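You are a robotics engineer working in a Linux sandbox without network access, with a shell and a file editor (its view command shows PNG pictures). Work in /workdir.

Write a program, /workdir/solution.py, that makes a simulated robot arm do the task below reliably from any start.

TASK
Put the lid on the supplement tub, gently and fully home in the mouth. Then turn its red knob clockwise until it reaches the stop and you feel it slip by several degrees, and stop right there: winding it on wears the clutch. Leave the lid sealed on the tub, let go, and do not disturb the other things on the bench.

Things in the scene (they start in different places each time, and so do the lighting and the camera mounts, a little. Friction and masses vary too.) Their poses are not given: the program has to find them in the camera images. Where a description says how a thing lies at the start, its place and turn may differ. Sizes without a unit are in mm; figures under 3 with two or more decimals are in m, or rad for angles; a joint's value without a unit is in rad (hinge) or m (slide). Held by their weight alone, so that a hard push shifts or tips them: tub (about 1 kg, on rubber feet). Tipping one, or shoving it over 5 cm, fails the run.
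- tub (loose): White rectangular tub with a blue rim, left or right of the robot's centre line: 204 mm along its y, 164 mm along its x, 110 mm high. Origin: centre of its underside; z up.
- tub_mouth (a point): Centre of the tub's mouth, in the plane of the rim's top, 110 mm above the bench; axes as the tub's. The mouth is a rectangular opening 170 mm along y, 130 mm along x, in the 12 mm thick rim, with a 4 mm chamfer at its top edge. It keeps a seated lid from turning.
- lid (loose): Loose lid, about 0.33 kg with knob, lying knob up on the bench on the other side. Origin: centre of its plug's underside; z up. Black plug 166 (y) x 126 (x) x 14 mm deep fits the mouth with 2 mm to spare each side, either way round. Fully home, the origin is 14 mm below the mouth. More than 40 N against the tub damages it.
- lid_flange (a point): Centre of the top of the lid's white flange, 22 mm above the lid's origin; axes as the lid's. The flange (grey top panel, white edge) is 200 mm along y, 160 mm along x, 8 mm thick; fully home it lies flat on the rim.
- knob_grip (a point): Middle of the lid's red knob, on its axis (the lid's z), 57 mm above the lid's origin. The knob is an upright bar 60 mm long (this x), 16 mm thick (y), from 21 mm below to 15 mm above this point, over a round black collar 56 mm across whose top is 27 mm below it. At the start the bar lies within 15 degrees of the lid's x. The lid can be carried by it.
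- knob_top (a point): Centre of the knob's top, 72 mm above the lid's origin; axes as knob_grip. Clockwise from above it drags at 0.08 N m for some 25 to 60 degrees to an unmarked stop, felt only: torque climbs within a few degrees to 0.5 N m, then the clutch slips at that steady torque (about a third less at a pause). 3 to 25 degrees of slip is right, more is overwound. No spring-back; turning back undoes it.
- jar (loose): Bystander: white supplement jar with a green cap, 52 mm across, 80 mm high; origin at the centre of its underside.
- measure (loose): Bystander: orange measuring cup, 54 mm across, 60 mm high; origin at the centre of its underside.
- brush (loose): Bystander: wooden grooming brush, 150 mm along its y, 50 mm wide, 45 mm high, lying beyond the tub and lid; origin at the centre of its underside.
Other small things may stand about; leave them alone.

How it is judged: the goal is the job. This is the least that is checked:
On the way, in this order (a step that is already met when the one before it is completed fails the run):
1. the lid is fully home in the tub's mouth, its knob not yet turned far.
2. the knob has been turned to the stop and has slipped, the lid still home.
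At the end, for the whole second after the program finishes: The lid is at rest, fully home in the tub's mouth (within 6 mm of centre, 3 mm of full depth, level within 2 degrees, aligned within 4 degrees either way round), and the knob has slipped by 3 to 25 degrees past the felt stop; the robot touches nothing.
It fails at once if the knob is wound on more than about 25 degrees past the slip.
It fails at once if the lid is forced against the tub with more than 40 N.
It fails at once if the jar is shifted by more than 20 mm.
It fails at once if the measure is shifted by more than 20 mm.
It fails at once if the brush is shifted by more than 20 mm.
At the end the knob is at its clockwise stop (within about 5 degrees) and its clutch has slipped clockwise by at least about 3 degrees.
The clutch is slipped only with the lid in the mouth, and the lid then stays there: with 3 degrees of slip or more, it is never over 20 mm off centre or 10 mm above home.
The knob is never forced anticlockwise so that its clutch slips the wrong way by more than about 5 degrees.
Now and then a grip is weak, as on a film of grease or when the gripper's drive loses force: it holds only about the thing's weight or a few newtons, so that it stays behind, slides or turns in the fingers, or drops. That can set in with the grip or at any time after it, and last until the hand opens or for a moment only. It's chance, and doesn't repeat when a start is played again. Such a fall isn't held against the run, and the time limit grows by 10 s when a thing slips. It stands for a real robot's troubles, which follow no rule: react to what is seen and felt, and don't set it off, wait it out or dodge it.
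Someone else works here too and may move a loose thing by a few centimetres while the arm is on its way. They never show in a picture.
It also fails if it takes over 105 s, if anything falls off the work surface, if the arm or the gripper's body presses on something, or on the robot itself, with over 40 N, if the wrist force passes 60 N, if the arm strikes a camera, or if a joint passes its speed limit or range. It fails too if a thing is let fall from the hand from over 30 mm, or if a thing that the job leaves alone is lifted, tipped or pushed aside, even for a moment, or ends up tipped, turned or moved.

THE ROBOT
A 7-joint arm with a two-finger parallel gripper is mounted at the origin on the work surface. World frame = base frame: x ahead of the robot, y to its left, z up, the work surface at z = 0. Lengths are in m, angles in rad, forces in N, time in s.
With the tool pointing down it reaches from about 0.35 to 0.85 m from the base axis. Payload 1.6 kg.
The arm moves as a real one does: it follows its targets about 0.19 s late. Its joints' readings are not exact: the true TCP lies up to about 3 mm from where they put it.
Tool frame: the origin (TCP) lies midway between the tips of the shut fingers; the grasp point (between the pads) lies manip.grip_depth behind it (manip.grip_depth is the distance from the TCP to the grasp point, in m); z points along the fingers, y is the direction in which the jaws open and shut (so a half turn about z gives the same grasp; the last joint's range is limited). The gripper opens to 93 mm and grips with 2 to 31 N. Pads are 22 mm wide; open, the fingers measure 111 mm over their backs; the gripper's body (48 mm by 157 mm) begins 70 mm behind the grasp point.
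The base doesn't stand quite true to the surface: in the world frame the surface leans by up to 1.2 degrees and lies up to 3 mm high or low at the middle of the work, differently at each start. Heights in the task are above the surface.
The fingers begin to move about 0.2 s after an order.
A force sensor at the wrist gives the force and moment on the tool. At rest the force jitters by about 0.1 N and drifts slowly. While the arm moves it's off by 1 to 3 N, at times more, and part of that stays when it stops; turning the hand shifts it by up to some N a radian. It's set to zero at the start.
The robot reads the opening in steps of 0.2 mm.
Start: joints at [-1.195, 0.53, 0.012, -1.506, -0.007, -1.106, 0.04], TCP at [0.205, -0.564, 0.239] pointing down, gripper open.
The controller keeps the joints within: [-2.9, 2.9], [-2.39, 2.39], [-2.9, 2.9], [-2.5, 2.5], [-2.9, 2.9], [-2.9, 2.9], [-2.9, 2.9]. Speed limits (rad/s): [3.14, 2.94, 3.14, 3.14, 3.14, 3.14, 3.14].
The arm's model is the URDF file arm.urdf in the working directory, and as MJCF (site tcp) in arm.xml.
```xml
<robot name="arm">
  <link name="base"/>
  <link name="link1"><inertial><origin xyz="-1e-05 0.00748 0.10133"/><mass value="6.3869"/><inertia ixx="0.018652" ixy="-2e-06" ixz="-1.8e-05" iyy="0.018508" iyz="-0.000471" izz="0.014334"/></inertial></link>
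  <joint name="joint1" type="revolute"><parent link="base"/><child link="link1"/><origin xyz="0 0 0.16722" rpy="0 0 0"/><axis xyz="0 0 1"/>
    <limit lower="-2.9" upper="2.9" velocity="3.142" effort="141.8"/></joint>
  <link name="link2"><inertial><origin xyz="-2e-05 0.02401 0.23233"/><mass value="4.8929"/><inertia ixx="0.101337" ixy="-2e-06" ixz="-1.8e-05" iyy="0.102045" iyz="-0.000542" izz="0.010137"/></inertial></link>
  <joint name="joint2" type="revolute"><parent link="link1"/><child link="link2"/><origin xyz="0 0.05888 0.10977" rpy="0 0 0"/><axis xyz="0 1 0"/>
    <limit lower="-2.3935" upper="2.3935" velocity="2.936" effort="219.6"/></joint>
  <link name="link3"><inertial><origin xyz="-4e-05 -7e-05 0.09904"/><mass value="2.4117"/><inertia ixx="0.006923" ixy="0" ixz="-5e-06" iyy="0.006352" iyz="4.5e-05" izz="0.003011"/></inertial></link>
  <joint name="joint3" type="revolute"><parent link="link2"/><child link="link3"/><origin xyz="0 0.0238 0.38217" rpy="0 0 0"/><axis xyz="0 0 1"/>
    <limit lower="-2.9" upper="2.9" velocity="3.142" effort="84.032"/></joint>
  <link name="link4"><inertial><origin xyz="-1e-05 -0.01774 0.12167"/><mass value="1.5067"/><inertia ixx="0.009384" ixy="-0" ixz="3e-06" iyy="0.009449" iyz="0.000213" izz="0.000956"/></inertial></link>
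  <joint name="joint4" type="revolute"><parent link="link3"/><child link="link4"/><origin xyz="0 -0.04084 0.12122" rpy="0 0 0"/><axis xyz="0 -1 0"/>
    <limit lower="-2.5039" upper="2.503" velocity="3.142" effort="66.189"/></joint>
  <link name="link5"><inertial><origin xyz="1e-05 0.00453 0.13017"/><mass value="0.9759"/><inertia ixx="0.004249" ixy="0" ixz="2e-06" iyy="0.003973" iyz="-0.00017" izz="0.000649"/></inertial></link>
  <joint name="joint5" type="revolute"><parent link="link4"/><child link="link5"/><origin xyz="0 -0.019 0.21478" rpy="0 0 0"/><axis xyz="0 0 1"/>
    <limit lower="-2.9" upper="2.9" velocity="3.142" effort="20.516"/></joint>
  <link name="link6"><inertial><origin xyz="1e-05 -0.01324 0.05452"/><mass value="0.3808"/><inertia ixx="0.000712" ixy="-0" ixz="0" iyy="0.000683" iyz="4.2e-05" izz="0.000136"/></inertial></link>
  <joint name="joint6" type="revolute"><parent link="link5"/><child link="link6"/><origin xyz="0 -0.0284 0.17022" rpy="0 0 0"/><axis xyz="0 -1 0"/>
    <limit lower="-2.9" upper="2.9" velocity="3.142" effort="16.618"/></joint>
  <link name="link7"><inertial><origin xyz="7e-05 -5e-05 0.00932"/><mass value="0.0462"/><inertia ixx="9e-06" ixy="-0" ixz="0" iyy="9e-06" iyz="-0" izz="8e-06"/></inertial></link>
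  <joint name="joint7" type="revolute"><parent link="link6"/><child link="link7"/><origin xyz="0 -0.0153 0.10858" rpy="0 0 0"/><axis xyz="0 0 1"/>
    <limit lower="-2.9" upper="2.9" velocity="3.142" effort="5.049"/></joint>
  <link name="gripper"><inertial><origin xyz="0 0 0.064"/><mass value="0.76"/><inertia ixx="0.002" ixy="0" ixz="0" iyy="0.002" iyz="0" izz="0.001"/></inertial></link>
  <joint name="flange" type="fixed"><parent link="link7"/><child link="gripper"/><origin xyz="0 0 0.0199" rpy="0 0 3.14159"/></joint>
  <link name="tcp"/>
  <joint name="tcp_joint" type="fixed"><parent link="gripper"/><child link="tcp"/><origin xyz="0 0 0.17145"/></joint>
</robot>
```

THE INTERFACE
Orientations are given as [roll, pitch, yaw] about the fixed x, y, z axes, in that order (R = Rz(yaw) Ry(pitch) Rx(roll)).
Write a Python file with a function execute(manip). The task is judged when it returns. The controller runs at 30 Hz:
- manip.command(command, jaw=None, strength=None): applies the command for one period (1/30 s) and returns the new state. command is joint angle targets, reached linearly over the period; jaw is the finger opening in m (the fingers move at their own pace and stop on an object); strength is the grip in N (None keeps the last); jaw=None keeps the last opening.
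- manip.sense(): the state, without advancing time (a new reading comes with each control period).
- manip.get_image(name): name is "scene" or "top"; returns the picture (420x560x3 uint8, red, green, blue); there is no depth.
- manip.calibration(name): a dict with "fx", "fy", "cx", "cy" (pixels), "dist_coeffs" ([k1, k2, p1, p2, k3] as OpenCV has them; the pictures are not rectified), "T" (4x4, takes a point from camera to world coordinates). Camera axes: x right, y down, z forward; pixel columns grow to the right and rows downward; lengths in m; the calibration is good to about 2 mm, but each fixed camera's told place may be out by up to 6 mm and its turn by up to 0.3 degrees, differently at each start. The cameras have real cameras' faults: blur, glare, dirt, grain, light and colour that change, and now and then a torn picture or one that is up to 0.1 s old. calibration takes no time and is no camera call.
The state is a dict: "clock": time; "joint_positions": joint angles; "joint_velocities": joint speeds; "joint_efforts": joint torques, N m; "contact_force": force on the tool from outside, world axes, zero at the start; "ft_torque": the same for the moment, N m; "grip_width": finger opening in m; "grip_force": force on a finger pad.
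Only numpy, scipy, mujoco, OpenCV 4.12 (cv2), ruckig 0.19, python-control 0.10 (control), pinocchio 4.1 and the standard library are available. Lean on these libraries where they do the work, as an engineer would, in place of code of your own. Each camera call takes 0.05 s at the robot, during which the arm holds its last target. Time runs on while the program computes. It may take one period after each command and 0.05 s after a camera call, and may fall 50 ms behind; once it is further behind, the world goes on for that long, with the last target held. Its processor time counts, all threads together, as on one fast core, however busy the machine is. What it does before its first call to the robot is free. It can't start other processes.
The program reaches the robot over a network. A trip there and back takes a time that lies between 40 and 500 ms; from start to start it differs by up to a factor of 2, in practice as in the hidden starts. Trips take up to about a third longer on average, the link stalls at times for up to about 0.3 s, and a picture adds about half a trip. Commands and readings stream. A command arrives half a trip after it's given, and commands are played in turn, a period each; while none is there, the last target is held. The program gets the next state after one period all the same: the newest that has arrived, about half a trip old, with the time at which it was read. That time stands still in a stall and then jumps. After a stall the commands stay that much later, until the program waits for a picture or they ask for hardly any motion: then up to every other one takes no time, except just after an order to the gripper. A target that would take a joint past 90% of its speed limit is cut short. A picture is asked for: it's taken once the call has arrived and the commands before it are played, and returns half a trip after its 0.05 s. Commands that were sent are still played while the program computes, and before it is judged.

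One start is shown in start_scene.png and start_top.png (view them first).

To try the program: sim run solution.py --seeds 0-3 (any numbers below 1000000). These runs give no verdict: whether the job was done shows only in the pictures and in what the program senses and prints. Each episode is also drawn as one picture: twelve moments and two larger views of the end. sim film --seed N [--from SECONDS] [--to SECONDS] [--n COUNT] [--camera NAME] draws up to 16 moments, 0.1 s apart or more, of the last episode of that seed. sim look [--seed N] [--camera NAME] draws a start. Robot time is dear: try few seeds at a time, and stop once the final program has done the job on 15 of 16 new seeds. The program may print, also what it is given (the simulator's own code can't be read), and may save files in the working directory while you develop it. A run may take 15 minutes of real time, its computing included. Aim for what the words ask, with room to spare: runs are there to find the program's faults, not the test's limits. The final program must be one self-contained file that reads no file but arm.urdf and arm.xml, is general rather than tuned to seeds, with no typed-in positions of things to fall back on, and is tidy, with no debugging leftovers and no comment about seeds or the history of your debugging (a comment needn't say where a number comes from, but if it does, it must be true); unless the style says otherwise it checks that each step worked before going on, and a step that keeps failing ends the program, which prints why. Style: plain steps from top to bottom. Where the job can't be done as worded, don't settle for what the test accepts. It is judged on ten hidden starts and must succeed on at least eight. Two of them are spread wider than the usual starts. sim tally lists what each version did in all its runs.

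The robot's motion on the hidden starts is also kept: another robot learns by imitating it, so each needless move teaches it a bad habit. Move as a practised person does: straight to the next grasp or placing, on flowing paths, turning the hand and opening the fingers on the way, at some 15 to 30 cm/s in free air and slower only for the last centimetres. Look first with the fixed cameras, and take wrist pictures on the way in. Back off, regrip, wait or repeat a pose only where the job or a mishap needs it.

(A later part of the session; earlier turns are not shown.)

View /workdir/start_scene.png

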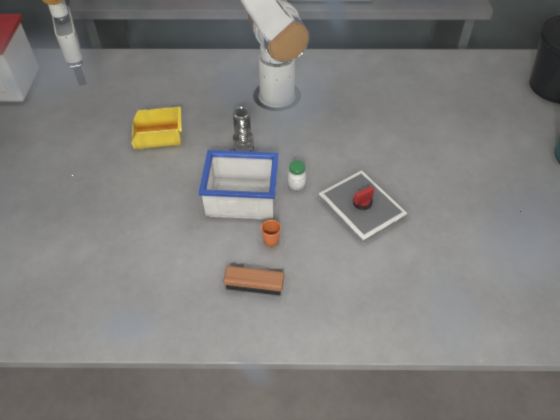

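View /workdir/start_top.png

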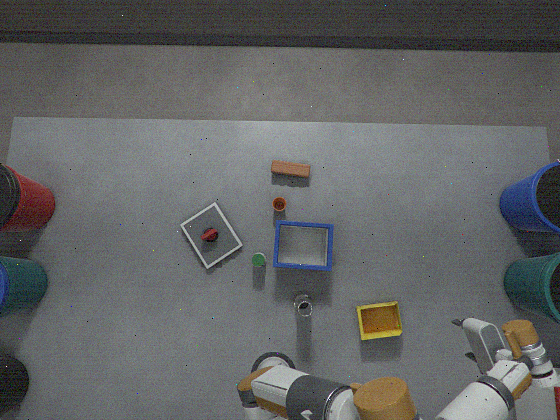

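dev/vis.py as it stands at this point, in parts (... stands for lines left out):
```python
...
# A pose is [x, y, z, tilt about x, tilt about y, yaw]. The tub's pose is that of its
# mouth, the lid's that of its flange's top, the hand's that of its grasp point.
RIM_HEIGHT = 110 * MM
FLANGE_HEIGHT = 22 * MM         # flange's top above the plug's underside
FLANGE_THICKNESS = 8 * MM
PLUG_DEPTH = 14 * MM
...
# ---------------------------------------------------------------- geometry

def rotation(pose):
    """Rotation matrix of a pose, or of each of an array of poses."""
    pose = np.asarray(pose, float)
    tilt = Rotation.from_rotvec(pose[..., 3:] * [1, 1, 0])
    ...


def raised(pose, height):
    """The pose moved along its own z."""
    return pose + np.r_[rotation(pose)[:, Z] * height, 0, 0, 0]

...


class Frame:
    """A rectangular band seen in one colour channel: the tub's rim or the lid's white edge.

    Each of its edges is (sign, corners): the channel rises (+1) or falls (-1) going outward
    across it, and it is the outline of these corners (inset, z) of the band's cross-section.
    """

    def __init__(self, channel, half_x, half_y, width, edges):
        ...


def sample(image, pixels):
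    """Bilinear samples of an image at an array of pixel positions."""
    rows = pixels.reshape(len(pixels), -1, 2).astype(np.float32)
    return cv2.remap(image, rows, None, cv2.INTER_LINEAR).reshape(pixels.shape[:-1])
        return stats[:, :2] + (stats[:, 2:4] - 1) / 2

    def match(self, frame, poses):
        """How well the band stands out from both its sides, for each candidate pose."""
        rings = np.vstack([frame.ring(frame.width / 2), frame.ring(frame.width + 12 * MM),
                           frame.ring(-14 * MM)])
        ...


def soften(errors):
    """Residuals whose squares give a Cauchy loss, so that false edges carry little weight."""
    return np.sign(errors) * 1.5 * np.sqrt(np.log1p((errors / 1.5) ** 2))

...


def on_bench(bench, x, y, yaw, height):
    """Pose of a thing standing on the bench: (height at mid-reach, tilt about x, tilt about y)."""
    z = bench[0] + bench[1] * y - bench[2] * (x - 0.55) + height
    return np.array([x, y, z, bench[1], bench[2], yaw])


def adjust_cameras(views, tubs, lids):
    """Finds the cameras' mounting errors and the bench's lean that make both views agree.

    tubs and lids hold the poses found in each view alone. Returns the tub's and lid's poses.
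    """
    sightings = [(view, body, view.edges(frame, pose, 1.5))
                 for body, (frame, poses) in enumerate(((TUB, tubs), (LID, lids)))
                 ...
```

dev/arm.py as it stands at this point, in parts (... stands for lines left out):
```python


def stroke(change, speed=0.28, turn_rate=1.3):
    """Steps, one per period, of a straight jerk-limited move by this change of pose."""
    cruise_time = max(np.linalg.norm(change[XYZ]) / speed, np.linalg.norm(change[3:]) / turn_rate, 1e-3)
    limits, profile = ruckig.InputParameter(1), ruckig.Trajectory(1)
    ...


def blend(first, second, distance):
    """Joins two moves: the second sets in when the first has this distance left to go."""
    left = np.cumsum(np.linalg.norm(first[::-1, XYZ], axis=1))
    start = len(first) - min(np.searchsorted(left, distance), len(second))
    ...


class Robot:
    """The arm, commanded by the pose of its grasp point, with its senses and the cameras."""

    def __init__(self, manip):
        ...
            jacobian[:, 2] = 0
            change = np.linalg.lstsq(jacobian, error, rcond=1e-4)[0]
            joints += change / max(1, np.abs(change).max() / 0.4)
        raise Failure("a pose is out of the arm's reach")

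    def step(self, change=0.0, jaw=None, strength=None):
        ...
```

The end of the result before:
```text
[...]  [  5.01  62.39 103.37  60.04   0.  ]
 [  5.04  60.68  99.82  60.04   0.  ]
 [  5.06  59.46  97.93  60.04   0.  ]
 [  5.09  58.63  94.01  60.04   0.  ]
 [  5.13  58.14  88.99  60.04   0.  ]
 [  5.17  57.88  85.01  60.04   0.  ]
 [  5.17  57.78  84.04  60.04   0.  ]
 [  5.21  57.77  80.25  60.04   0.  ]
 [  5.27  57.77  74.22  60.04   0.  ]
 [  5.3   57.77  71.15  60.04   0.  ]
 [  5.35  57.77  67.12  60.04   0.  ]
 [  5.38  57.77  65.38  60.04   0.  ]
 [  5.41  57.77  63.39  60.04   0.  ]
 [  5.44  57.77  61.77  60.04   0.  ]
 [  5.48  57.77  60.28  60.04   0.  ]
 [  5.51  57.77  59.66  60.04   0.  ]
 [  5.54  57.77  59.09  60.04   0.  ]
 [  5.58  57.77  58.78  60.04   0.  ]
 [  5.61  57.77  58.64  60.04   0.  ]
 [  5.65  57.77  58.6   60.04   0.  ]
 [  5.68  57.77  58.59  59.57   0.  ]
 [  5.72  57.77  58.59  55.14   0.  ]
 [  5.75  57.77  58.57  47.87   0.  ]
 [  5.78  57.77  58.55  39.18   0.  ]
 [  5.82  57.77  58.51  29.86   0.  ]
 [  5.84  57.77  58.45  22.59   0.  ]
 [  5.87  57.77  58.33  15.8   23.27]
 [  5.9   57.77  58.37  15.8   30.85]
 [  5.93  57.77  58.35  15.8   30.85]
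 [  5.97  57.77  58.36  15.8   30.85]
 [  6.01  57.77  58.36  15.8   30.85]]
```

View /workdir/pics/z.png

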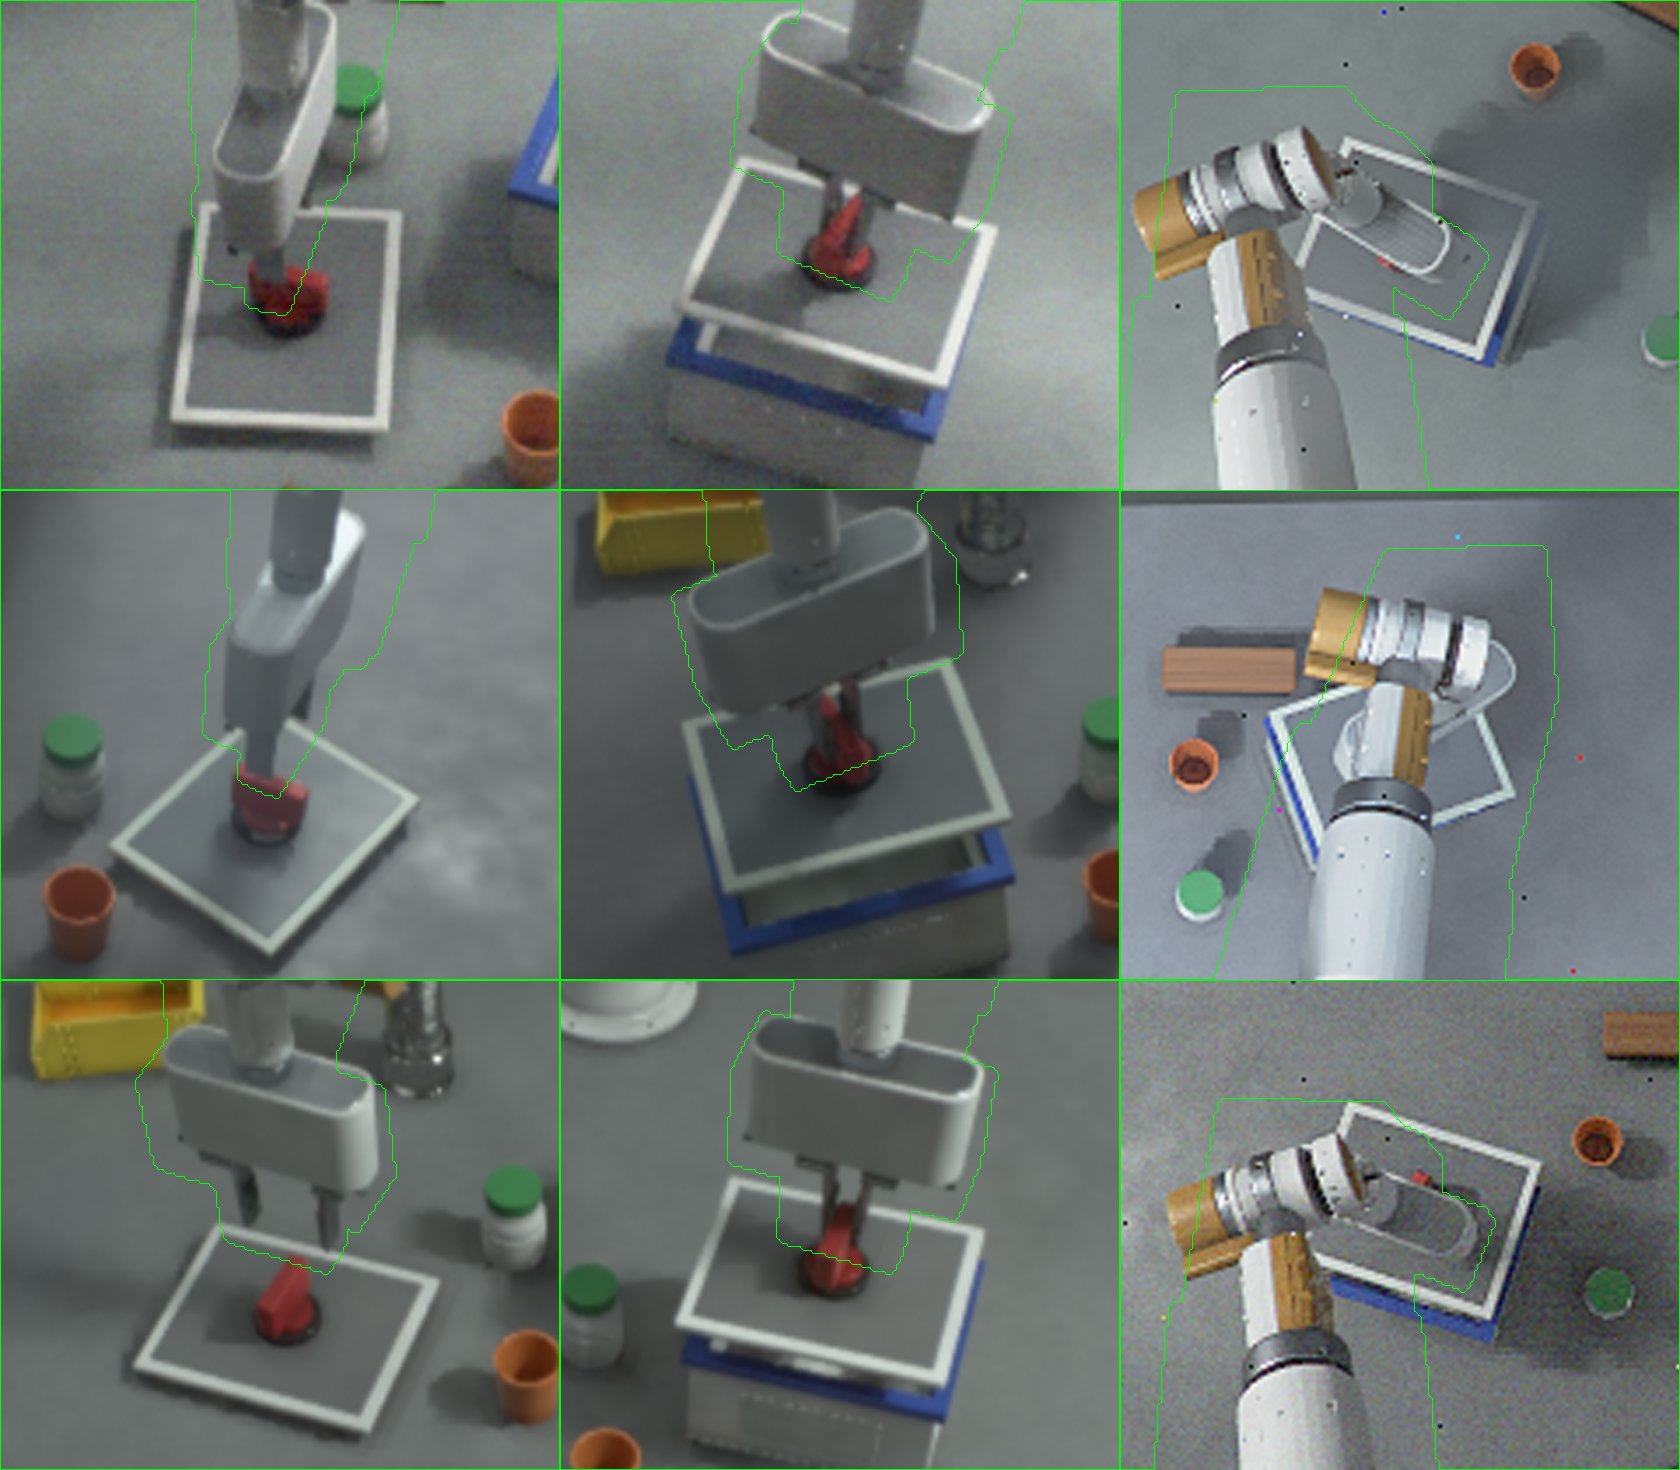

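```bash
cd /workdir; cat > solution.py <<'E'
"""Puts the lid on the supplement tub and turns its knob until the clutch slips.

The fixed cameras find the tub's rim and the lid's white edge. The lid is carried by its
knob, lined up over the mouth by sight and pressed home by touch; the same grip then turns
the knob. execute(), at the end of the file, lists the steps.

A pose is [x, y, z, tilt about x, tilt about y, yaw]. The tub's pose is that of its mouth,
the lid's that of its flange's top, the hand's that of its grasp point.
"""
import itertools
from dataclasses import dataclass

import cv2
import mujoco
import numpy as np
import ruckig
from scipy.optimize import least_squares
from scipy.spatial.transform import Rotation

cv2.setNumThreads(1)

MM, DEG = 1e-3, np.pi / 180
X, Y, Z, YAW = 0, 1, 2, 5
XY, XYZ, TILT = slice(0, 2), slice(0, 3), slice(3, 5)
CAMERAS = ("scene", "top")
PERIOD = 1 / 30
TRIES = 4

RIM_HEIGHT = 110 * MM
FLANGE_HEIGHT = 22 * MM         # flange's top above the plug's underside
FLANGE_THICKNESS = 8 * MM
PLUG_DEPTH = 14 * MM
GRIP_HEIGHT = 35 * MM           # middle of the knob above the flange's top
BAR_THICKNESS = 16 * MM
LID_WEIGHT = 3.2

PAD_WIDTH = 22 * MM
SENSOR_HEIGHT = 0.16            # force sensor above the grasp point
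JAW_OPEN = 70 * MM
GRIP = 31.0
WRIST_RANGE = 2.75              # of the last joint, with a margin

HOVER_OVER_KNOB = 60 * MM       # grasp point above the knob's middle, for the last look
HOVER_OVER_HOME = 62 * MM       # lid above its home, for carrying and lining up
PRESS = 4.0                     # force on the seated lid, beyond its weight

TURN_RATE = 25 * DEG
TURN_LEAD = 12 * DEG            # how far the target may run ahead of the last reading
TURN_LIMIT = 90 * DEG
STOP_TORQUE = 0.28              # between the knob's drag and its clutch's torque
PAST_STOP = 13 * DEG            # the lid's play and the torque's climb take up a few degrees
LEAST_SLIP = 6 * DEG


class Failure(Exception):
    """A step keeps failing, so the program ends."""


class LidLost(Exception):
    """The lid is not between the fingers."""


# ------------------------------------------------------------------ geometry

def rotation(pose):
    """Rotation matrix of a pose, or of each of an array of poses."""
    tilt = Rotation.from_rotvec(pose[..., 3:] * [1, 1, 0])
    return (tilt * Rotation.from_rotvec(pose[..., 3:] * [0, 0, 1])).as_matrix()


def pose_of(position, R, near_yaw):
    yaw = np.arctan2(R[1, 0] - R[0, 1], R[0, 0] + R[1, 1])
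    tilt = cv2.Rodrigues(R @ cv2.Rodrigues(np.array([0, 0, -yaw]))[0])[0].ravel()
    return np.r_[position, tilt[:2], yaw + 2 * np.pi * round((near_yaw - yaw) / (2 * np.pi))]


def to_world(pose, points):
    return points @ np.swapaxes(rotation(pose), -1, -2) + pose[..., None, XYZ]


def carried(pose, start, end):
    """Where a pose goes when it is fixed to a body that moves from start to end."""
    R = rotation(end) @ rotation(start).T
    return pose_of(end[XYZ] + R @ (pose - start)[XYZ], R @ rotation(pose), (pose + end - start)[YAW])


def upward(height):
    return np.array([0, 0, height, 0, 0, 0])


def turn(angle):
    return np.array([0, 0, 0, 0, 0, angle])


def raised(pose, height):
    """The pose moved along its own z."""
    return pose + np.r_[rotation(pose)[:, Z] * height, 0, 0, 0]


def nearest_way_round(pose, yaw):
    """The pose, or the pose half a turn on, whichever lies nearer to a yaw."""
    return pose + turn(np.pi * round((yaw - pose[YAW]) / np.pi))


def on_bench(bench, x, y, yaw, height):
    """Pose of a thing standing on the bench: (height at mid-reach, tilt about x, tilt about y)."""
    z = bench[0] + bench[1] * y - bench[2] * (x - 0.55) + height
    return np.array([x, y, z, bench[1], bench[2], yaw])


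def grid(*axes):
    return np.stack(np.meshgrid(*axes, indexing="ij"), -1).reshape(-1, len(axes))


def span(half, step):
    count = round(half / step)
    return np.arange(-count, count + 1) * step


def box(half_x, half_y, low, high):
    return grid((-half_x, half_x), (-half_y, half_y), (low, high))


class Band:
    """A rectangular band seen in one colour channel: the tub's rim or the lid's white edge.

    Each of its edges is (sign, corners): the channel rises (+1) or falls (-1) going outward
    across it, and it is the outline of these corners (inset, z) of the band's cross-section.
    """

    def __init__(self, channel, half_x, half_y, width, edges):
        self.channel, self.width, self.edges = channel, width, edges
        places = list(itertools.product((-1, 1), np.linspace(-0.74, 0.74, 7)))
        sides = [((s * half_x, t * half_y, 0), (s, 0, 0)) for s, t in places]
        sides += [((t * half_x, s * half_y, 0), (0, s, 0)) for s, t in places]
        self.stations, self.outward = np.array(sides, float).transpose(1, 0, 2)
        self.tangent = np.cross([0, 0, 1], self.outward)

    def ring(self, inset, z=0.0):
        return self.stations - self.outward * inset + [0, 0, z]


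RIM = Band("blue", 82 * MM, 102 * MM, 17 * MM,
           [(-1, [(0, 0), (0, -12 * MM)]),
            (+1, [(13 * MM, 0), (17 * MM, -4 * MM), (17 * MM, -12 * MM)])])
FLANGE = Band("grey", 80 * MM, 100 * MM, 10 * MM, [(+1, [(10 * MM, 0)])])

LID_HULLS = (box(80 * MM, 100 * MM, -FLANGE_THICKNESS, 0), box(63 * MM, 83 * MM, -FLANGE_HEIGHT, 0))
KNOB_HULLS = (box(30 * MM, 8 * MM, 14 * MM, 50 * MM),
              np.array([(24 * np.cos(a), 24 * np.sin(a), z)
                        for a in np.arange(16) * np.pi / 8 for z in (8, 14)]) * MM)
HAND_HULLS = (box(12 * MM, 42 * MM, -12 * MM, 70 * MM), box(24 * MM, 78 * MM, 68 * MM, 135 * MM))


# ------------------------------------------------------------------ vision

EDGE_NOISE = 0.35               # pixels
EDGE_BIAS = 0.25                # pixels by which blur may swell or shrink a band

# How far each coordinate of a pose may be out before a fit.
LYING = np.array([50 * MM, 50 * MM, 0.1 * MM, 0.02 * DEG, 0.02 * DEG, 20 * DEG])
HELD = np.array([20 * MM, 20 * MM, 1.0 * MM, 0.3 * DEG, 0.3 * DEG, 10 * DEG])
IN_MOUTH = np.array([1.5 * MM, 1.5 * MM, 15 * MM, 3 * DEG, 3 * DEG, 5 * DEG])
LOOSE = np.array([30 * MM, 30 * MM, 15 * MM, 10 * DEG, 10 * DEG, 15 * DEG])


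def sample(image, pixels):
    """Bilinear samples of an image at an array of pixel positions."""
    rows = pixels.reshape(len(pixels), -1, 2).astype(np.float32)
    return cv2.remap(image, rows, None, cv2.INTER_LINEAR).reshape(pixels.shape[:-1])


class Camera:
    def __init__(self, told):
        self.K = np.array([[told["fx"], 0, told["cx"]], [0, told["fy"], told["cy"]], [0, 0, 1]])
        self.distortion = np.asarray(told["dist_coeffs"], float)
        self.told = np.asarray(told["T"], float)
        self.correct(np.zeros(6))

    def correct(self, error):
        self.centre = self.told[:3, 3] + error[:3]
        self.R = cv2.Rodrigues(error[3:])[0] @ self.told[:3, :3]

    def project(self, points):
        image = (points - self.centre) @ (self.R @ self.K.T)
        return image[..., :2] / image[..., 2:]

    def point_at_height(self, pixel, z):
        ray = self.R @ np.linalg.solve(self.K, [*pixel, 1])
        return self.centre + ray * (z - self.centre[Z]) / ray[Z]


class View:
    """One undistorted picture as colour channels, with a mask of what is not hidden."""

    def __init__(self, camera, picture):
        self.camera = camera
        rgb = cv2.undistort(picture, camera.K, camera.distortion).astype(np.float32)
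        bench_colour = np.median(rgb[120:320:4, 120:440:4], axis=(0, 1)) + 1
        r, g, b = cv2.split(cv2.GaussianBlur(rgb / bench_colour, (0, 0), 0.5))
        grey = (r + g + b) / 3
        scale = np.sqrt(grey + 0.1)
        self.channels = {"grey": grey, "blue": (b - (r + g) / 2) / scale,
                         "red": (r - g - 1.5 * np.maximum(g - b, 0)) / scale}
        self.clear = np.ones(grey.shape, np.float32)

    def hide(self, pose, hulls):
        for hull in hulls:
            pixels = np.round(self.camera.project(to_world(pose, hull))).astype(np.int32)
            cv2.fillConvexPoly(self.clear, cv2.convexHull(pixels), 0)

    def hide_rod(self, ends, radius):
        depth = ((ends - self.camera.centre) @ self.camera.R[:, Z]).min()
        a, b = np.round(self.camera.project(ends)).astype(int).tolist()
        cv2.line(self.clear, a, b, 0, int(2 * radius * self.camera.K[0, 0] / max(depth, 0.1)))

    def blobs(self, channel):
        """Centres of the largest patches of a colour on the part of the bench within reach."""
        reach = np.zeros_like(self.clear)
        corners = self.camera.project(box(0.35, 0.6, 0, 0.2) + [0.6, 0, 0]).astype(np.int32)
        cv2.fillConvexPoly(reach, cv2.convexHull(corners), 1)
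        image = cv2.GaussianBlur(self.channels[channel], (0, 0), 1.2) * reach * self.clear
        stats = cv2.connectedComponentsWithStats((image > 0.1).astype(np.uint8))[2][1:]
        stats = stats[stats[:, cv2.CC_STAT_AREA] >= 12]
        stats = stats[np.argsort(-stats[:, cv2.CC_STAT_AREA])[:4]]
        return stats[:, :2] + (stats[:, 2:4] - 1) / 2

    def match(self, band, poses):
        """How well the band stands out from both its sides, for each candidate pose."""
        rings = np.vstack([band.ring(inset) for inset in (band.width / 2, band.width + 12 * MM, -14 * MM)])
        pixels = self.camera.project(to_world(poses, rings))
        image = cv2.GaussianBlur(self.channels[band.channel], (0, 0), 0.9)
        middle, inside, outside = np.split(sample(image, pixels), 3, axis=1)
        contrast = np.clip(middle - (2 * inside + outside) / 3, -0.1, 0.5)
        return np.sum(contrast * sample(self.clear, pixels[:, :len(band.stations)]), axis=1)

    def edges(self, band, pose, reach):
        """Finds the band's edges within reach (pixels) of where the pose puts them.

        Returns rows of (point on the body, pixel found, normal towards the band), and how
        many points were open to view.
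        """
        def project(points):
            return self.camera.project(to_world(pose, points))

        along = project(band.stations + 9 * MM * band.tangent) - project(band.stations)
        outward = along[:, ::-1] * [1, -1] / np.linalg.norm(along, axis=1, keepdims=True)
        inward = project(band.ring(band.width)) - project(band.stations)
        outward *= -np.sign(np.sum(outward * inward, axis=1, keepdims=True))
        offsets, index = span(reach + 0.5, 0.25), np.arange(len(along))
        rows, in_view = [], 0
        for sign, corners in band.edges:
            across = sign * outward
            rings = np.array([band.ring(*corner) for corner in corners])
            points = rings[np.argmin([np.sum(project(ring) * across, 1) for ring in rings], 0), index]
            centre = project(points)
            pixels = (centre[:, None, None] + offsets[:, None, None] * across[:, None, None]
                      + np.linspace(-1, 1, 7)[:, None] * along[:, None, None])
            profile = sample(self.channels[band.channel], pixels).mean(2)
            slope = profile[:, 4:] - profile[:, :-4]
            peak, height = slope.argmax(1), slope.max(1)
            weight = np.maximum(slope - 0.6 * height[:, None], 0) + 1e-9
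            weight *= np.abs(np.arange(slope.shape[1]) - peak[:, None]) <= 4
            shift = weight @ offsets[2:-2] / weight.sum(1)
            seen = sample(self.clear, pixels[:, np.abs(offsets) <= 1.5]).min((1, 2)) > 0.5
            good = seen & (peak > 0) & (peak < slope.shape[1] - 1) & (height > 0.02)
            if good.any():
                good &= height > 0.25 * np.median(height[good])
            rows.append(np.c_[points, centre + shift[:, None] * across, across][good])
            in_view += seen.sum()
        return np.vstack(rows), in_view


def edge_errors(view, edges, pose, swell):
    miss = view.camera.project(to_world(pose, edges[:, :3])) - edges[:, 3:5]
    return (np.sum(miss * edges[:, 5:], axis=1) - swell * EDGE_BIAS) / EDGE_NOISE


def soften(errors):
    """Residuals whose squares give a Cauchy loss, so that false edges carry little weight."""
    return np.sign(errors) * 1.5 * np.sqrt(np.log1p((errors / 1.5) ** 2))


def fit(views, band, guess, spread, share=0.65, views_needed=1):
    """Refines a pose against the band's edges. None unless a share of them bears it out."""
    def errors(u):
        return [edge_errors(view, found, guess + u[:6] * spread, swell)
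                for view, found, swell in zip(views, edges, u[6:])]

    u = np.zeros(6 + len(views))
    for reach in (3.0, 1.5):
        edges, in_view = zip(*(view.edges(band, guess + u[:6] * spread, reach) for view in views))
        u = least_squares(lambda u: np.r_[soften(np.concatenate(errors(u)) * 1.5 / reach), u],
                          u, method="lm", xtol=1e-3, ftol=1e-3).x
    borne_out = [np.sum(np.abs(e) < 2) >= max(8, share * n) for e, n in zip(errors(u), in_view)]
    return guess + u[:6] * spread if sum(borne_out) >= views_needed else None


def ranked(views, band, poses):
    """Candidate poses, best match first."""
    return poses[np.argsort(-sum(view.match(band, poses) for view in views))]


def find_lying(view, band, bench, share=0.65):
    """Finds the tub or the lid lying anywhere on the bench, in one view."""
    colour, colour_height, height = (("blue", RIM_HEIGHT, RIM_HEIGHT) if band is RIM else
                                     ("red", FLANGE_HEIGHT + GRIP_HEIGHT, FLANGE_HEIGHT))
    near = span(18 * MM, 6 * MM)
    offsets = grid(near, near, [0], [0], [0], span(90 * DEG, 5 * DEG))
    poses = [offsets + on_bench(bench, *view.camera.point_at_height(blob, colour_height)[XY], 0, height)
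             for blob in view.blobs(colour)]
    return fit([view], band, ranked([view], band, np.vstack(poses))[0], LYING, share) if poses else None


def find_moved(views, band, pose):
    """Finds the tub or the lid on the bench near its last pose. None if it is not seen."""
    near = span(66 * MM, 6 * MM)
    offsets = grid(near, near, [0], [0], [0], span(20 * DEG, 5 * DEG))
    found = fit(views, band, ranked(views, band, pose + offsets)[0], LYING)
    if found is None or np.linalg.norm((found - pose)[XY]) > 3 * MM or abs((found - pose)[YAW]) > 2 * DEG:
        return found
    return pose


def find_held(views, lid):
    """Finds the lid in the hand, where it may have slid or swung. None if it is not seen."""
    near = span(18 * MM, 6 * MM)
    offsets = grid(near, near, np.arange(-24, 1, 8) * MM, [0], [0], span(15 * DEG, 5 * DEG))
    loose = fit(views, FLANGE, ranked(views, FLANGE, lid + offsets)[0], LOOSE)
    if loose is None or abs((loose - lid)[Z]) > 5 * MM or np.linalg.norm((loose - lid)[TILT]) > 2.5 * DEG:
        return loose
    return fit(views, FLANGE, np.r_[loose[XY], lid[Z], lid[TILT], loose[YAW]], HELD)


def find_fallen(views):
    """Finds the lid at any height and lean, from its knob in both views. None if it is not seen."""
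    first, second = (view.camera for view in views)
    turns = grid([0], [0], [0], span(42 * DEG, 7 * DEG), span(42 * DEG, 7 * DEG), span(90 * DEG, 5 * DEG))
    near, lean = span(10 * MM, 5 * MM), span(4 * DEG, 4 * DEG)
    for a, b in itertools.product(*(view.blobs("red") for view in views)):
        ray = np.array([first.point_at_height(a, z) for z in np.arange(20, 220, 2) * MM])
        miss = np.linalg.norm(second.project(ray) - b, axis=1)
        if miss.min() > 5:
            continue
        poses = turns.copy()
        poses[:, XYZ] = ray[miss.argmin()] - rotation(turns)[:, :, Z] * 28 * MM
        poses = ranked(views, FLANGE, poses)[:8, None] + grid(near, near, near, lean, lean, lean)
        guess = ranked(views, FLANGE, poses.reshape(-1, 6))[0]
        lid = fit(views, FLANGE, guess, LOOSE, share=0.55, views_needed=2)
        if lid is not None:
            return lid
    return None


def adjust_cameras(views, tubs, lids):
    """Finds the cameras' mounting errors and the bench's lean that make both views agree.

    tubs and lids hold the pose found in each view alone. Returns bench, tub and lid.
    """
    sightings, places = [], []
    for body, (band, poses) in enumerate(((RIM, tubs), (FLANGE, lids))):
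        first = next(pose for pose in poses if pose is not None)
        places.append(first[[X, Y, YAW]])
        sightings += [(view, body, view.edges(band, nearest_way_round(pose, first[YAW]), 1.5)[0])
                      for view, pose in zip(views, poses) if pose is not None]

    def apply(u):
        for view, error in zip(views, u[:12].reshape(2, 6)):
            view.camera.correct(error * np.repeat([3 * MM, 0.15 * DEG], 3))
        bench = u[12:15] * [1.8 * MM, 0.5 * DEG, 0.5 * DEG]
        tub, lid = places + u[15:21].reshape(2, 3) * LYING[[X, Y, YAW]]
        return bench, on_bench(bench, *tub, RIM_HEIGHT), on_bench(bench, *lid, FLANGE_HEIGHT)

    def residuals(u, loss):
        poses = apply(u)[1:]
        errors = [edge_errors(view, edges, poses[body], swell)
                  for (view, body, edges), swell in zip(sightings, u[21:])]
        return np.r_[0.5 * loss(np.concatenate(errors)), u]     # neighbouring edges err alike

    u = np.zeros(21 + len(sightings))
    for loss in (np.asarray, soften):
        u = least_squares(residuals, u, args=(loss,), method="lm", xtol=1e-3, ftol=1e-3).x
    return apply(u)


def knob_angle(views, lid, angles):
    """The one of these turns of the knob on the lid whose outline best matches the red seen."""
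    scores = np.zeros(len(angles))
    for view in views:
        corner = np.round(view.camera.project(raised(lid, GRIP_HEIGHT)[XYZ])) - 20
        patch = grid(np.arange(160), np.arange(160))[:, ::-1].reshape(160, 160, 2) / 4 + corner
        red = sample(view.channels["red"], patch)
        red = np.clip(red / max(np.percentile(red, 97), 0.05), 0, 0.8) - 0.4
        red *= sample(view.clear, patch)
        for i, angle in enumerate(angles):
            outline = np.zeros(red.shape, np.uint8)
            for hull in KNOB_HULLS:
                pixels = (view.camera.project(to_world(lid + turn(angle), hull)) - corner) * 4
                cv2.fillConvexPoly(outline, cv2.convexHull((pixels * 16).astype(np.int32)), 1, shift=4)
            scores[i] += red[outline > 0].sum()
    return angles[scores.argmax()]


# ------------------------------------------------------------------ motion

def stroke(change, speed=0.28, turn_rate=1.3):
    """Steps, one per period, of a straight jerk-limited move by this change of pose."""
    cruise_time = max(np.linalg.norm(change[XYZ]) / speed, np.linalg.norm(change[3:]) / turn_rate, 1e-3)
    limits, profile = ruckig.InputParameter(1), ruckig.Trajectory(1)
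    limits.target_position = [cruise_time]
    limits.max_velocity, limits.max_acceleration, limits.max_jerk = [1.0], [3.0], [15.0]
    ruckig.Ruckig(1).calculate(limits, profile)
    times = np.linspace(0, profile.duration, int(np.ceil(profile.duration / PERIOD)) + 1)
    return np.outer(np.diff([profile.at_time(t)[0][0] for t in times]) / cruise_time, change)


def blend(first, second, distance):
    """Joins two moves: the second sets in when the first has this distance left to go."""
    left = np.cumsum(np.linalg.norm(first[::-1, XYZ], axis=1))
    start = len(first) - min(np.searchsorted(left, distance), len(second))
    steps = np.zeros((start + len(second), 6))
    steps[:len(first)] = first
    steps[start:] += second
    return steps


def across_then_down(change, distance, speed=0.28):
    """A level move that flows into a vertical one when it has this distance left to go."""
    down = upward(change[Z])
    return blend(stroke(change - down), stroke(down, speed), distance)


class Robot:
    """The arm, commanded by the pose of its grasp point, with its senses and the cameras."""

    def __init__(self, manip):
        self.manip = manip
        self.model = mujoco.MjModel.from_xml_path("arm.xml")
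        self.data = mujoco.MjData(self.model)
        self.cameras = {name: Camera(manip.calibration(name)) for name in CAMERAS}
        self.force_zero, self.torque_zero = np.zeros(3), np.zeros(3)
        state = manip.sense()
        self.joints = np.array(state["joint_positions"], float)
        self.target = pose_of(*self.kinematics(self.joints), 0.0)
        self.read(state)

    def read(self, state):
        self.pose = pose_of(*self.kinematics(state["joint_positions"]), self.target[YAW])
        self.force = state["contact_force"] - self.force_zero
        self.torque = state["ft_torque"] - self.torque_zero
        self.width, self.grip = state["grip_width"], state["grip_force"]

    def tare(self, weight=0.0):
        """Zeroes the force sensor while the hand is still and carries this weight."""
        state = self.manip.sense()
        self.force_zero = state["contact_force"] + np.array([0, 0, weight])
        self.torque_zero = np.array(state["ft_torque"])
        self.read(state)

    def kinematics(self, joints):
        self.data.qpos[:] = joints
        mujoco.mj_kinematics(self.model, self.data)
        tcp = self.data.site("tcp")
        R = tcp.xmat.reshape(3, 3) * [1, -1, -1]
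        return tcp.xpos + R[:, Z] * self.manip.grip_depth, R

    def solve(self, pose):
        """Joint angles for a pose near the last one. The third joint stays as it is."""
        joints, goal, jacobian = self.joints.copy(), rotation(pose), np.zeros((6, 7))
        for _ in range(20):
            position, R = self.kinematics(joints)
            error = np.r_[pose[XYZ] - position, Rotation.from_matrix(goal @ R.T).as_rotvec()]
            if np.abs(error).max() < 1e-5:
                return joints
            mujoco.mj_comPos(self.model, self.data)
            mujoco.mj_jac(self.model, self.data, jacobian[:3], jacobian[3:], position,
                          self.model.body("gripper").id)
            jacobian[:, 2] = 0
            joints += np.linalg.lstsq(jacobian, error, rcond=1e-4)[0]
        raise Failure("a pose is out of the arm's reach")

    def step(self, change=0.0, jaw=None):
        self.target = self.target + change
        self.joints = self.solve(self.target)
        self.read(self.manip.command(self.joints, jaw=jaw, strength=GRIP))

    def follow(self, steps, jaw=None, holding=False):
        for change in steps:
            self.step(change, jaw)
            if holding and self.is_empty():
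                for share in np.linspace(0.85, 0, 7):
                    self.step(change * share, JAW_OPEN)
                raise LidLost("the lid slipped out of the fingers")

    def wait(self, done, seconds, jaw=None):
        """Holds still until done() is true. False if that takes too long."""
        for _ in range(round(seconds / PERIOD)):
            self.step(jaw=jaw)
            if done():
                return True
        return False

    def settle(self):
        self.wait(lambda: np.linalg.norm((self.pose - self.target)[XYZ]) < 2 * MM, 1.5)

    def is_empty(self):
        return self.width < BAR_THICKNESS / 2

    def grips_bar(self):
        return abs(self.width - BAR_THICKNESS) < 1.2 * MM and self.grip > 0.7 * GRIP

    def open(self, jaw):
        if not self.wait(lambda: self.width > BAR_THICKNESS + 12 * MM and self.grip < 1, 3.0, jaw):
            raise Failure("the fingers do not open")

    def close(self):
        """Shuts the fingers. True if they hold the bar firmly, flat between the pads."""
        self.wait(lambda: self.grips_bar() or self.is_empty(), 1.6, jaw=0.0)
        return self.grips_bar()

    def look(self, *names):
        """Views from the named cameras, with the arm masked out."""
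        views = [View(self.cameras[name], self.manip.get_image(name)) for name in names]
        self.kinematics(self.joints)
        links = self.data.xpos[2:9]
        wrist = links[4] + np.outer([-0.05, 0.05], self.data.xaxis[5])
        for view in views:
            view.hide(self.target, HAND_HULLS)
            view.hide_rod(wrist, 0.04)
            for i, radius in enumerate((0.08, 0.07, 0.055, 0.045, 0.04, 0.03)):
                view.hide_rod(links[i:i + 2], radius)
        return views


# ------------------------------------------------------------------ steps

@dataclass
class Things:
    """What is known of the bench, the tub, the lid and the knob's turn on the lid."""
    bench: np.ndarray
    tub: np.ndarray
    lid: np.ndarray
    knob: float

    def home(self):
        """The lid's pose when it is fully home, the way round that is nearer."""
        return nearest_way_round(raised(self.tub, FLANGE_THICKNESS), self.lid[YAW])

    def lid_is_home(self):
        error = self.lid - self.home()
        return (np.linalg.norm(error[XY]) < 6 * MM and abs(error[Z]) < 4 * MM
                and np.linalg.norm(error[TILT]) < 2.5 * DEG and abs(error[YAW]) < 4 * DEG)


def survey(robot):
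    """Finds the tub, the lid and the knob with both cameras before the arm moves."""
    def agreed(poses):
        found = [pose for pose in poses if pose is not None]
        return len(found) if found and np.linalg.norm((found[0] - found[-1])[XY]) < 45 * MM else 0

    for attempt in range(TRIES):
        views = robot.look(*CAMERAS)
        tubs = [find_lying(view, RIM, np.zeros(3)) for view in views]
        lids = [find_lying(view, FLANGE, np.zeros(3)) for view in views]
        if min(agreed(tubs), agreed(lids)) >= (2 if attempt == 0 else 1):
            bench, tub, lid = adjust_cameras(views, tubs, lids)
            return Things(bench, tub, lid, knob_angle(views, lid, span(16 * DEG, 2 * DEG)))
    raise Failure("the cameras do not show both the tub and the lid")


def grasp_pose(robot, things):
    """The grasp on the knob that needs least turning and leaves the wrist room to wind it."""
    def wrist(pose):
        return np.arctan2(pose[Y], pose[X]) - pose[YAW]

    def fits(grasp):
        seated = wrist(carried(grasp, things.lid, things.home()))
        return max(abs(wrist(grasp)), abs(seated), abs(seated + TURN_LIMIT)) < WRIST_RANGE

    nearest = nearest_way_round(raised(things.lid, GRIP_HEIGHT) + turn(things.knob), robot.target[YAW])
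    grasps = sorted((nearest + turn(k * np.pi) for k in (-1, 0, 1)),
                    key=lambda grasp: abs((grasp - robot.target)[YAW]))
    grasp = next(filter(fits, grasps), None)
    if grasp is None:
        raise Failure("no grasp on the knob keeps the wrist within its range")
    return grasp


def grasp_knob(robot, things):
    """Goes to the knob, looks whether anything has been moved, and takes hold of it."""
    hover = raised(grasp_pose(robot, things), HOVER_OVER_KNOB)
    robot.follow(across_then_down(hover - robot.target, 0.12), JAW_OPEN)
    for names in (CAMERAS[:1], CAMERAS):
        views = robot.look(*names)
        lid = find_moved(views, FLANGE, things.lid)
        if lid is not None:
            things.lid = lid
            break
    else:
        raise LidLost("the lid is not where it was")
    robot.tare()

    grasp = nearest_way_round(raised(things.lid, GRIP_HEIGHT) + turn(things.knob), robot.target[YAW])
    hover = raised(grasp, HOVER_OVER_KNOB)
    robot.follow(blend(stroke(hover - robot.target), stroke(grasp - hover, 0.15), 10 * MM))
    if not robot.close():
        raise LidLost("the fingers did not get a firm hold of the knob")


def carry_over_mouth(robot, things):
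    """Lifts the lid clear of everything on the bench and brings it over the mouth."""
    start = robot.target
    change = carried(start, things.lid, things.home() + upward(HOVER_OVER_HOME)) - start
    rise = upward(max(change[Z], 0) + 0.13 * np.linalg.norm(change[TILT]))
    robot.follow(blend(stroke(rise), stroke(change - rise), 35 * MM), holding=True)
    things.lid = carried(things.lid, start, robot.target)


def line_up(robot, things):
    """Measures the held lid and the mouth in the same pictures, and follows a moved tub."""
    for _ in range(TRIES):
        robot.settle()
        views = robot.look(*CAMERAS)
        robot.tare(LID_WEIGHT)
        if robot.is_empty():
            raise LidLost("the lid slipped out of the fingers")
        lid = find_held(views, things.lid)
        if lid is None:
            continue
        things.lid = lid
        for view in views:
            view.hide(lid, LID_HULLS)
        tub = find_moved(views, RIM, things.tub)
        if tub is None:
            continue
        moved, things.tub = np.linalg.norm((tub - things.tub)[XY]), tub
        if moved < 12 * MM:
            return
        print(f"The tub has been moved by {moved / MM:.0f} mm.")
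        carry_over_mouth(robot, things)
    raise Failure("the cameras do not show the held lid and the tub's mouth")


def yielding(robot):
    """One period's step that gives way to a sideways force."""
    force = robot.force[XY]
    excess = force * max(0.0, 1 - 0.8 / max(np.linalg.norm(force), 0.1))
    return np.r_[np.clip(0.35 * excess, -5, 5) * MM * PERIOD, 0, 0, 0, 0]


def off_the_rim(robot):
    """One period's step away from the side on which the plug touches the rim."""
    depth = SENSOR_HEIGHT + GRIP_HEIGHT + FLANGE_HEIGHT
    force, torque = robot.force, robot.torque
    side = np.array([-torque[Y] - depth * force[X], torque[X] - depth * force[Y]])
    speed = 4 * MM * np.clip((force[Z] + LID_WEIGHT - 1.0) / 2, 0, 1)
    return np.r_[-side / max(np.linalg.norm(side), 0.1) * speed * PERIOD, 0, 0, 0, 0]


def press_home(robot, things):
    """Lowers the lid into the mouth, feeling its way past the rim, until it bears firmly."""
    home = carried(robot.target, things.lid, things.home())
    entry = min(robot.target[Z], home[Z] + PLUG_DEPTH + 4 * MM)
    change = np.r_[home[XY], entry, home[3:]] - robot.target
    robot.follow(across_then_down(change, 10 * MM, 0.12), holding=True)

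    bearing = 0.0
    for _ in range(round(10 / PERIOD)):
        height, pressed = robot.pose[Z] - home[Z], robot.force[Z] > PRESS
        on_rim = height > 6 * MM
        bearing = bearing + PERIOD if pressed else 0.0
        if bearing > (2.5 if on_rim else 0.15) or height < -6 * MM:
            return
        speed = (7 if robot.target[Z] - home[Z] > 2.5 * MM else 3) * MM
        ahead = min(robot.pose[Z], entry) - robot.target[Z]
        step = yielding(robot) + (off_the_rim(robot) if on_rim else 0)
        if not pressed and ahead < 3 * MM:
            step[Z] = -speed * PERIOD
        robot.follow([step], holding=True)


def see_lid_home(robot, things):
    """Looks at the lid on the tub and tells whether it is fully home."""
    for names in (CAMERAS[:1], CAMERAS):
        views = robot.look(*names)
        heights = grid([0], [0], np.arange(0, 21, 4) * MM, [0], [0], [0])
        lid = fit(views, FLANGE, ranked(views, FLANGE, things.home() + heights)[0], IN_MOUTH)
        if lid is not None:
            things.lid = lid
            if things.lid_is_home():
                return True
    return False


def seat_lid(robot, things):
    """Brings the held lid fully home, lifting it off again if it has caught on the rim."""
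    for _ in range(TRIES):
        if not things.lid_is_home():
            carry_over_mouth(robot, things)
            line_up(robot, things)
        start, lid = robot.target, things.lid
        press_home(robot, things)
        things.lid = carried(lid, start, robot.target)
        if see_lid_home(robot, things):
            return
        print("The lid is not fully home; seating it again.")
    raise Failure("the lid does not go fully home")


def find_lid_again(robot, things):
    """Opens the hand, draws it back and finds where the lid has come to rest."""
    robot.open(JAW_OPEN)
    robot.follow(stroke(upward(max(0.24 - robot.target[Z], 0))))
    robot.settle()
    for attempt in range(TRIES):
        views = robot.look(*CAMERAS)
        lid = find_fallen(views)
        if lid is None:
            lid = find_lying(views[0], FLANGE, things.bench, share=0.85)
        if lid is not None:
            things.lid, things.knob = lid, knob_angle(views, lid, span(90 * DEG, 2 * DEG))
            for view in views:
                view.hide(lid, LID_HULLS)
            tub = find_moved(views, RIM, things.tub)
            things.tub = things.tub if tub is None else tub
            return
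        if attempt == 0:
            side = np.copysign(0.95, robot.target[Y])
            aside = np.array([0.5 * np.cos(side), 0.5 * np.sin(side), 0.28, 0, 0, side / 2])
            robot.follow(stroke(aside - robot.target))
            robot.settle()
    raise Failure("the lid cannot be found lying knob up")


def knob_yaw(robot):
    """The knob's yaw: the hand's, less the twist by which the bar has prised the pads apart."""
    return robot.pose[YAW] + np.clip((robot.width - BAR_THICKNESS) / PAD_WIDTH, 0, 0.6)


def regrip(robot):
    """Opens the fingers, squares them to the knob and takes a fresh hold."""
    robot.wait(lambda: abs((robot.pose - robot.target)[YAW]) < 0.3 * DEG, 1.0)
    yaw = knob_yaw(robot)
    robot.open(45 * MM)
    robot.follow(stroke(turn(yaw - robot.target[YAW])))
    robot.close()


def turn_knob(robot):
    """Turns the knob clockwise to its stop and on until the clutch has slipped a little."""
    start = robot.target
    free_yaw, stop_yaw, goal = knob_yaw(robot), None, start[YAW] - TURN_LIMIT
    rate, regrips = 0.0, 0
    for _ in range(round(20 / PERIOD)):
        if robot.torque[Z] < STOP_TORQUE:
            if stop_yaw is not None and robot.grips_bar() and stop_yaw - knob_yaw(robot) < 1.5 * DEG:
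                stop_yaw, goal = None, start[YAW] - TURN_LIMIT      # a jolt, not the stop
            if stop_yaw is None:
                free_yaw = knob_yaw(robot)
        elif stop_yaw is None:
            stop_yaw = knob_yaw(robot)
            goal = min(free_yaw - PAST_STOP, stop_yaw - LEAST_SLIP)

        if not robot.grips_bar():
            regrips += 1
            if regrips > TRIES:
                raise Failure("the knob keeps slipping in the fingers")
            print("The grip on the knob is weak; taking a fresh hold.")
            regrip(robot)
            rate = 0.0
            continue
        if robot.pose[YAW] < goal + 1.5 * DEG:
            if stop_yaw is None or robot.torque[Z] < STOP_TORQUE:
                raise Failure("the knob's clutch was not felt to slip")
            return

        room = robot.target[YAW] - max(goal, robot.pose[YAW] - TURN_LEAD)
        rate = min(rate + 4 * TURN_RATE * PERIOD, TURN_RATE)
        step = yielding(robot) + turn(-np.clip(room, 0, rate * PERIOD))
        if robot.force[Z] > PRESS or robot.target[Z] > start[Z] - 2 * MM:
            step[Z] = 0.1 * (robot.force[Z] - PRESS) * MM * PERIOD
        robot.step(step)
    raise Failure("the knob does not turn")


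def let_go(robot):
    robot.open(50 * MM)
    robot.follow(stroke(upward(80 * MM), 0.2))


def execute(manip):
    try:
        robot = Robot(manip)
        things = survey(robot)

        for _ in range(TRIES):
            try:
                grasp_knob(robot, things)
                seat_lid(robot, things)
                break
            except LidLost as mishap:
                print(f"Looking for the lid again: {mishap}.")
                find_lid_again(robot, things)
        else:
            raise Failure("the lid keeps getting away")

        turn_knob(robot)
        let_go(robot)
        if not see_lid_home(robot, things):
            raise Failure("the lid is not seen fully home after letting go")
        print("The lid is home and the clutch has slipped.")
    except Failure as reason:
        print(f"Stopped: {reason}.")
E
cat > dev/trace.py <<'E'


def _trace():
    import time
    np.set_printoptions(precision=1, suppress=True, linewidth=200); U = np.array([1e3]*3+[1/DEG]*3)
    G = globals()
    def wrap(name, show):
        f = G[name]
        def g(*a, **k):
            t = time.process_time(); before = a[1].copy() if name == 'find_held' else None
            r = f(*a, **k); print(' ', name, show(a, r), '(%.2f)' % (time.process_time()-t) if name.startswith('find') else ''); return r
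        G[name] = g
    d = lambda r, p: None if r is None else (r-p)*U
    wrap('survey', lambda a, r: (r.tub*U, (r.lid*U)[[0,1,5]], round(r.knob/DEG)))
    wrap('find_moved', lambda a, r: (a[1].channel, d(r, a[2])))
    wrap('find_held', lambda a, r: d(r, a[1]))
    wrap('find_fallen', lambda a, r: d(r, 0))
    wrap('see_lid_home', lambda a, r: (r, d(a[1].lid, a[1].home())))
    f = G['press_home']
    def ph(robot, things):
        home = carried(robot.target, things.lid, things.home()); f(robot, things); print('  pressed at', (robot.pose-home)*U, robot.force)
    G['press_home'] = ph
_trace()
E
cat > dev/go.sh <<'E'
#!/bin/bash
cd /workdir; cat solution.py dev/trace.py $2 dev/log.py > dev/traced.py; sim run dev/traced.py --seeds $1 | sed 's/(forces smoothed.*limit)//; s/array//g' | grep -v printed:
E
chmod +x dev/go.sh; dev/go.sh 0-3
```

```text
seed 0: ran (20.92 s, 0.23 s of it while the program computed)
  peaks : {'wrist_N': 14.74, 'joint_speed': 0.24}
      survey (([587.7, 226.7, 115.2,   0.9,  -0. , -19.5]), ([684.6, -57.3,  87.9]), -14) 
      find_moved ('grey', ([0., 0., 0., 0., 0., 0.])) (0.15)
      find_held [ 2.4 -0.4  0.2 -0.1 -0.  -0.1] (0.12)
      find_moved ('blue', ([0., 0., 0., 0., 0., 0.])) (0.21)
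      pressed at [ 0.1  0.1 -0.4  0.  -0.   0. ] [-3.3 -0.9  8.1]
      see_lid_home (True, ([ 0.1,  0.9, -0.4, -0.3, -0.1,  0.1])) 
      see_lid_home (True, ([ 0.1,  0.8, -0.5, -0.1,  0. , -1. ])) 
    The lid is home and the clutch has slipped.
    LOG /workdir/logs/4_7370.pkl
seed 1: ran (22.38 s, 0.15 s of it while the program computed)
  peaks : {'wrist_N': 13.36, 'joint_speed': 0.21}
      survey (([ 638.1, -186.1,  109.4,   -0. ,    0.4,   18.1]), ([550. , 157.4,  48.9]), 12) 
      find_moved ('grey', ([0., 0., 0., 0., 0., 0.])) (0.13)
      find_held [-1.7 -0.1 -0.6 -0.   0.1 -0.1] (0.08)
      find_moved ('blue', ([0., 0., 0., 0., 0., 0.])) (0.26)
      pressed at [ 0.2 -0.  -0.3 -0.  -0.   0. ] [-2.4  1.7  7.3]
      see_lid_home (True, ([-0. , -0.8, -0.7,  0. ,  0.5, -0.1])) 
      see_lid_home (True, ([-0.1, -0.2, -1.1,  0.1,  0.5, -1.3])) 
    The lid is home and the clutch has slipped.
    LOG /workdir/logs/3_7376.pkl
seed 2: ran (21.32 s, 0.17 s of it while the program computed)
  peaks : {'wrist_N': 16.81, 'joint_speed': 0.17}; upsets: ['lid was moved 19 mm at 3.3 s']
      survey (([522. , 182.7, 114.1,   1. ,  -0.2, -16.4]), ([ 549. , -178. ,  -17.9]), -4) 
      find_moved ('grey', ([16.8, -8.6, -0. ,  0. , -0. , -0. ])) (0.16)
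      find_held [ 2.2  0.1 -0.3 -0.1 -0.   0.2] (0.13)
      find_moved ('blue', ([0., 0., 0., 0., 0., 0.])) (0.22)
      pressed at [ 0.1  0.  -0.8  0.  -0.   0. ] [-3.6 -0.1  8.8]
      see_lid_home (True, ([-0. ,  0.9, -0.8, -0.1, -0. ,  0.1])) 
      see_lid_home (True, ([-0.1,  0.8, -0.5, -0.1, -0. , -1. ])) 
    The lid is home and the clutch has slipped.
    LOG /workdir/logs/5_7373.pkl
seed 3: ran (23.98 s, 0.14 s of it while the program computed)
  peaks : {'wrist_N': 23.87, 'joint_speed': 0.43}; upsets: ['lid was moved 25 mm at 4.0 s']
      survey (([ 412.2, -111.3,  108.1,    0.2,   -0.8,    3.5]), ([490.6, 238.2, -50.5]), 12) 
      find_moved ('grey', ([-12.7,  21.3,  -0. ,   0. ,  -0. ,   0.1])) (0.12)
      find_held [-2.2 -4.8 -0.  -0.  -0.   0.2] (0.10)
      find_moved ('blue', ([0., 0., 0., 0., 0., 0.])) (0.27)
      pressed at [ 0.2 -0.  -0.9 -0.  -0.   0. ] [-2.5  1.1  9.5]
      see_lid_home (True, ([-0.1, -0.5, -1.2,  0.1, -0.5, -0.2])) 
      see_lid_home (True, ([-0.4,  2.4, -1.4,  0.3, -0.6, -1.4])) 
    The lid is home and the clutch has slipped.
    LOG /workdir/logs/6_7374.pkl
seed 0 drawn, picture: /workdir/pics/film_23_0.png
seed 1 drawn, picture: /workdir/pics/film_23_1.png
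seed 2 drawn, picture: /workdir/pics/film_23_2.png
seed 3 drawn, picture: /workdir/pics/film_23_3.png
4 run
```

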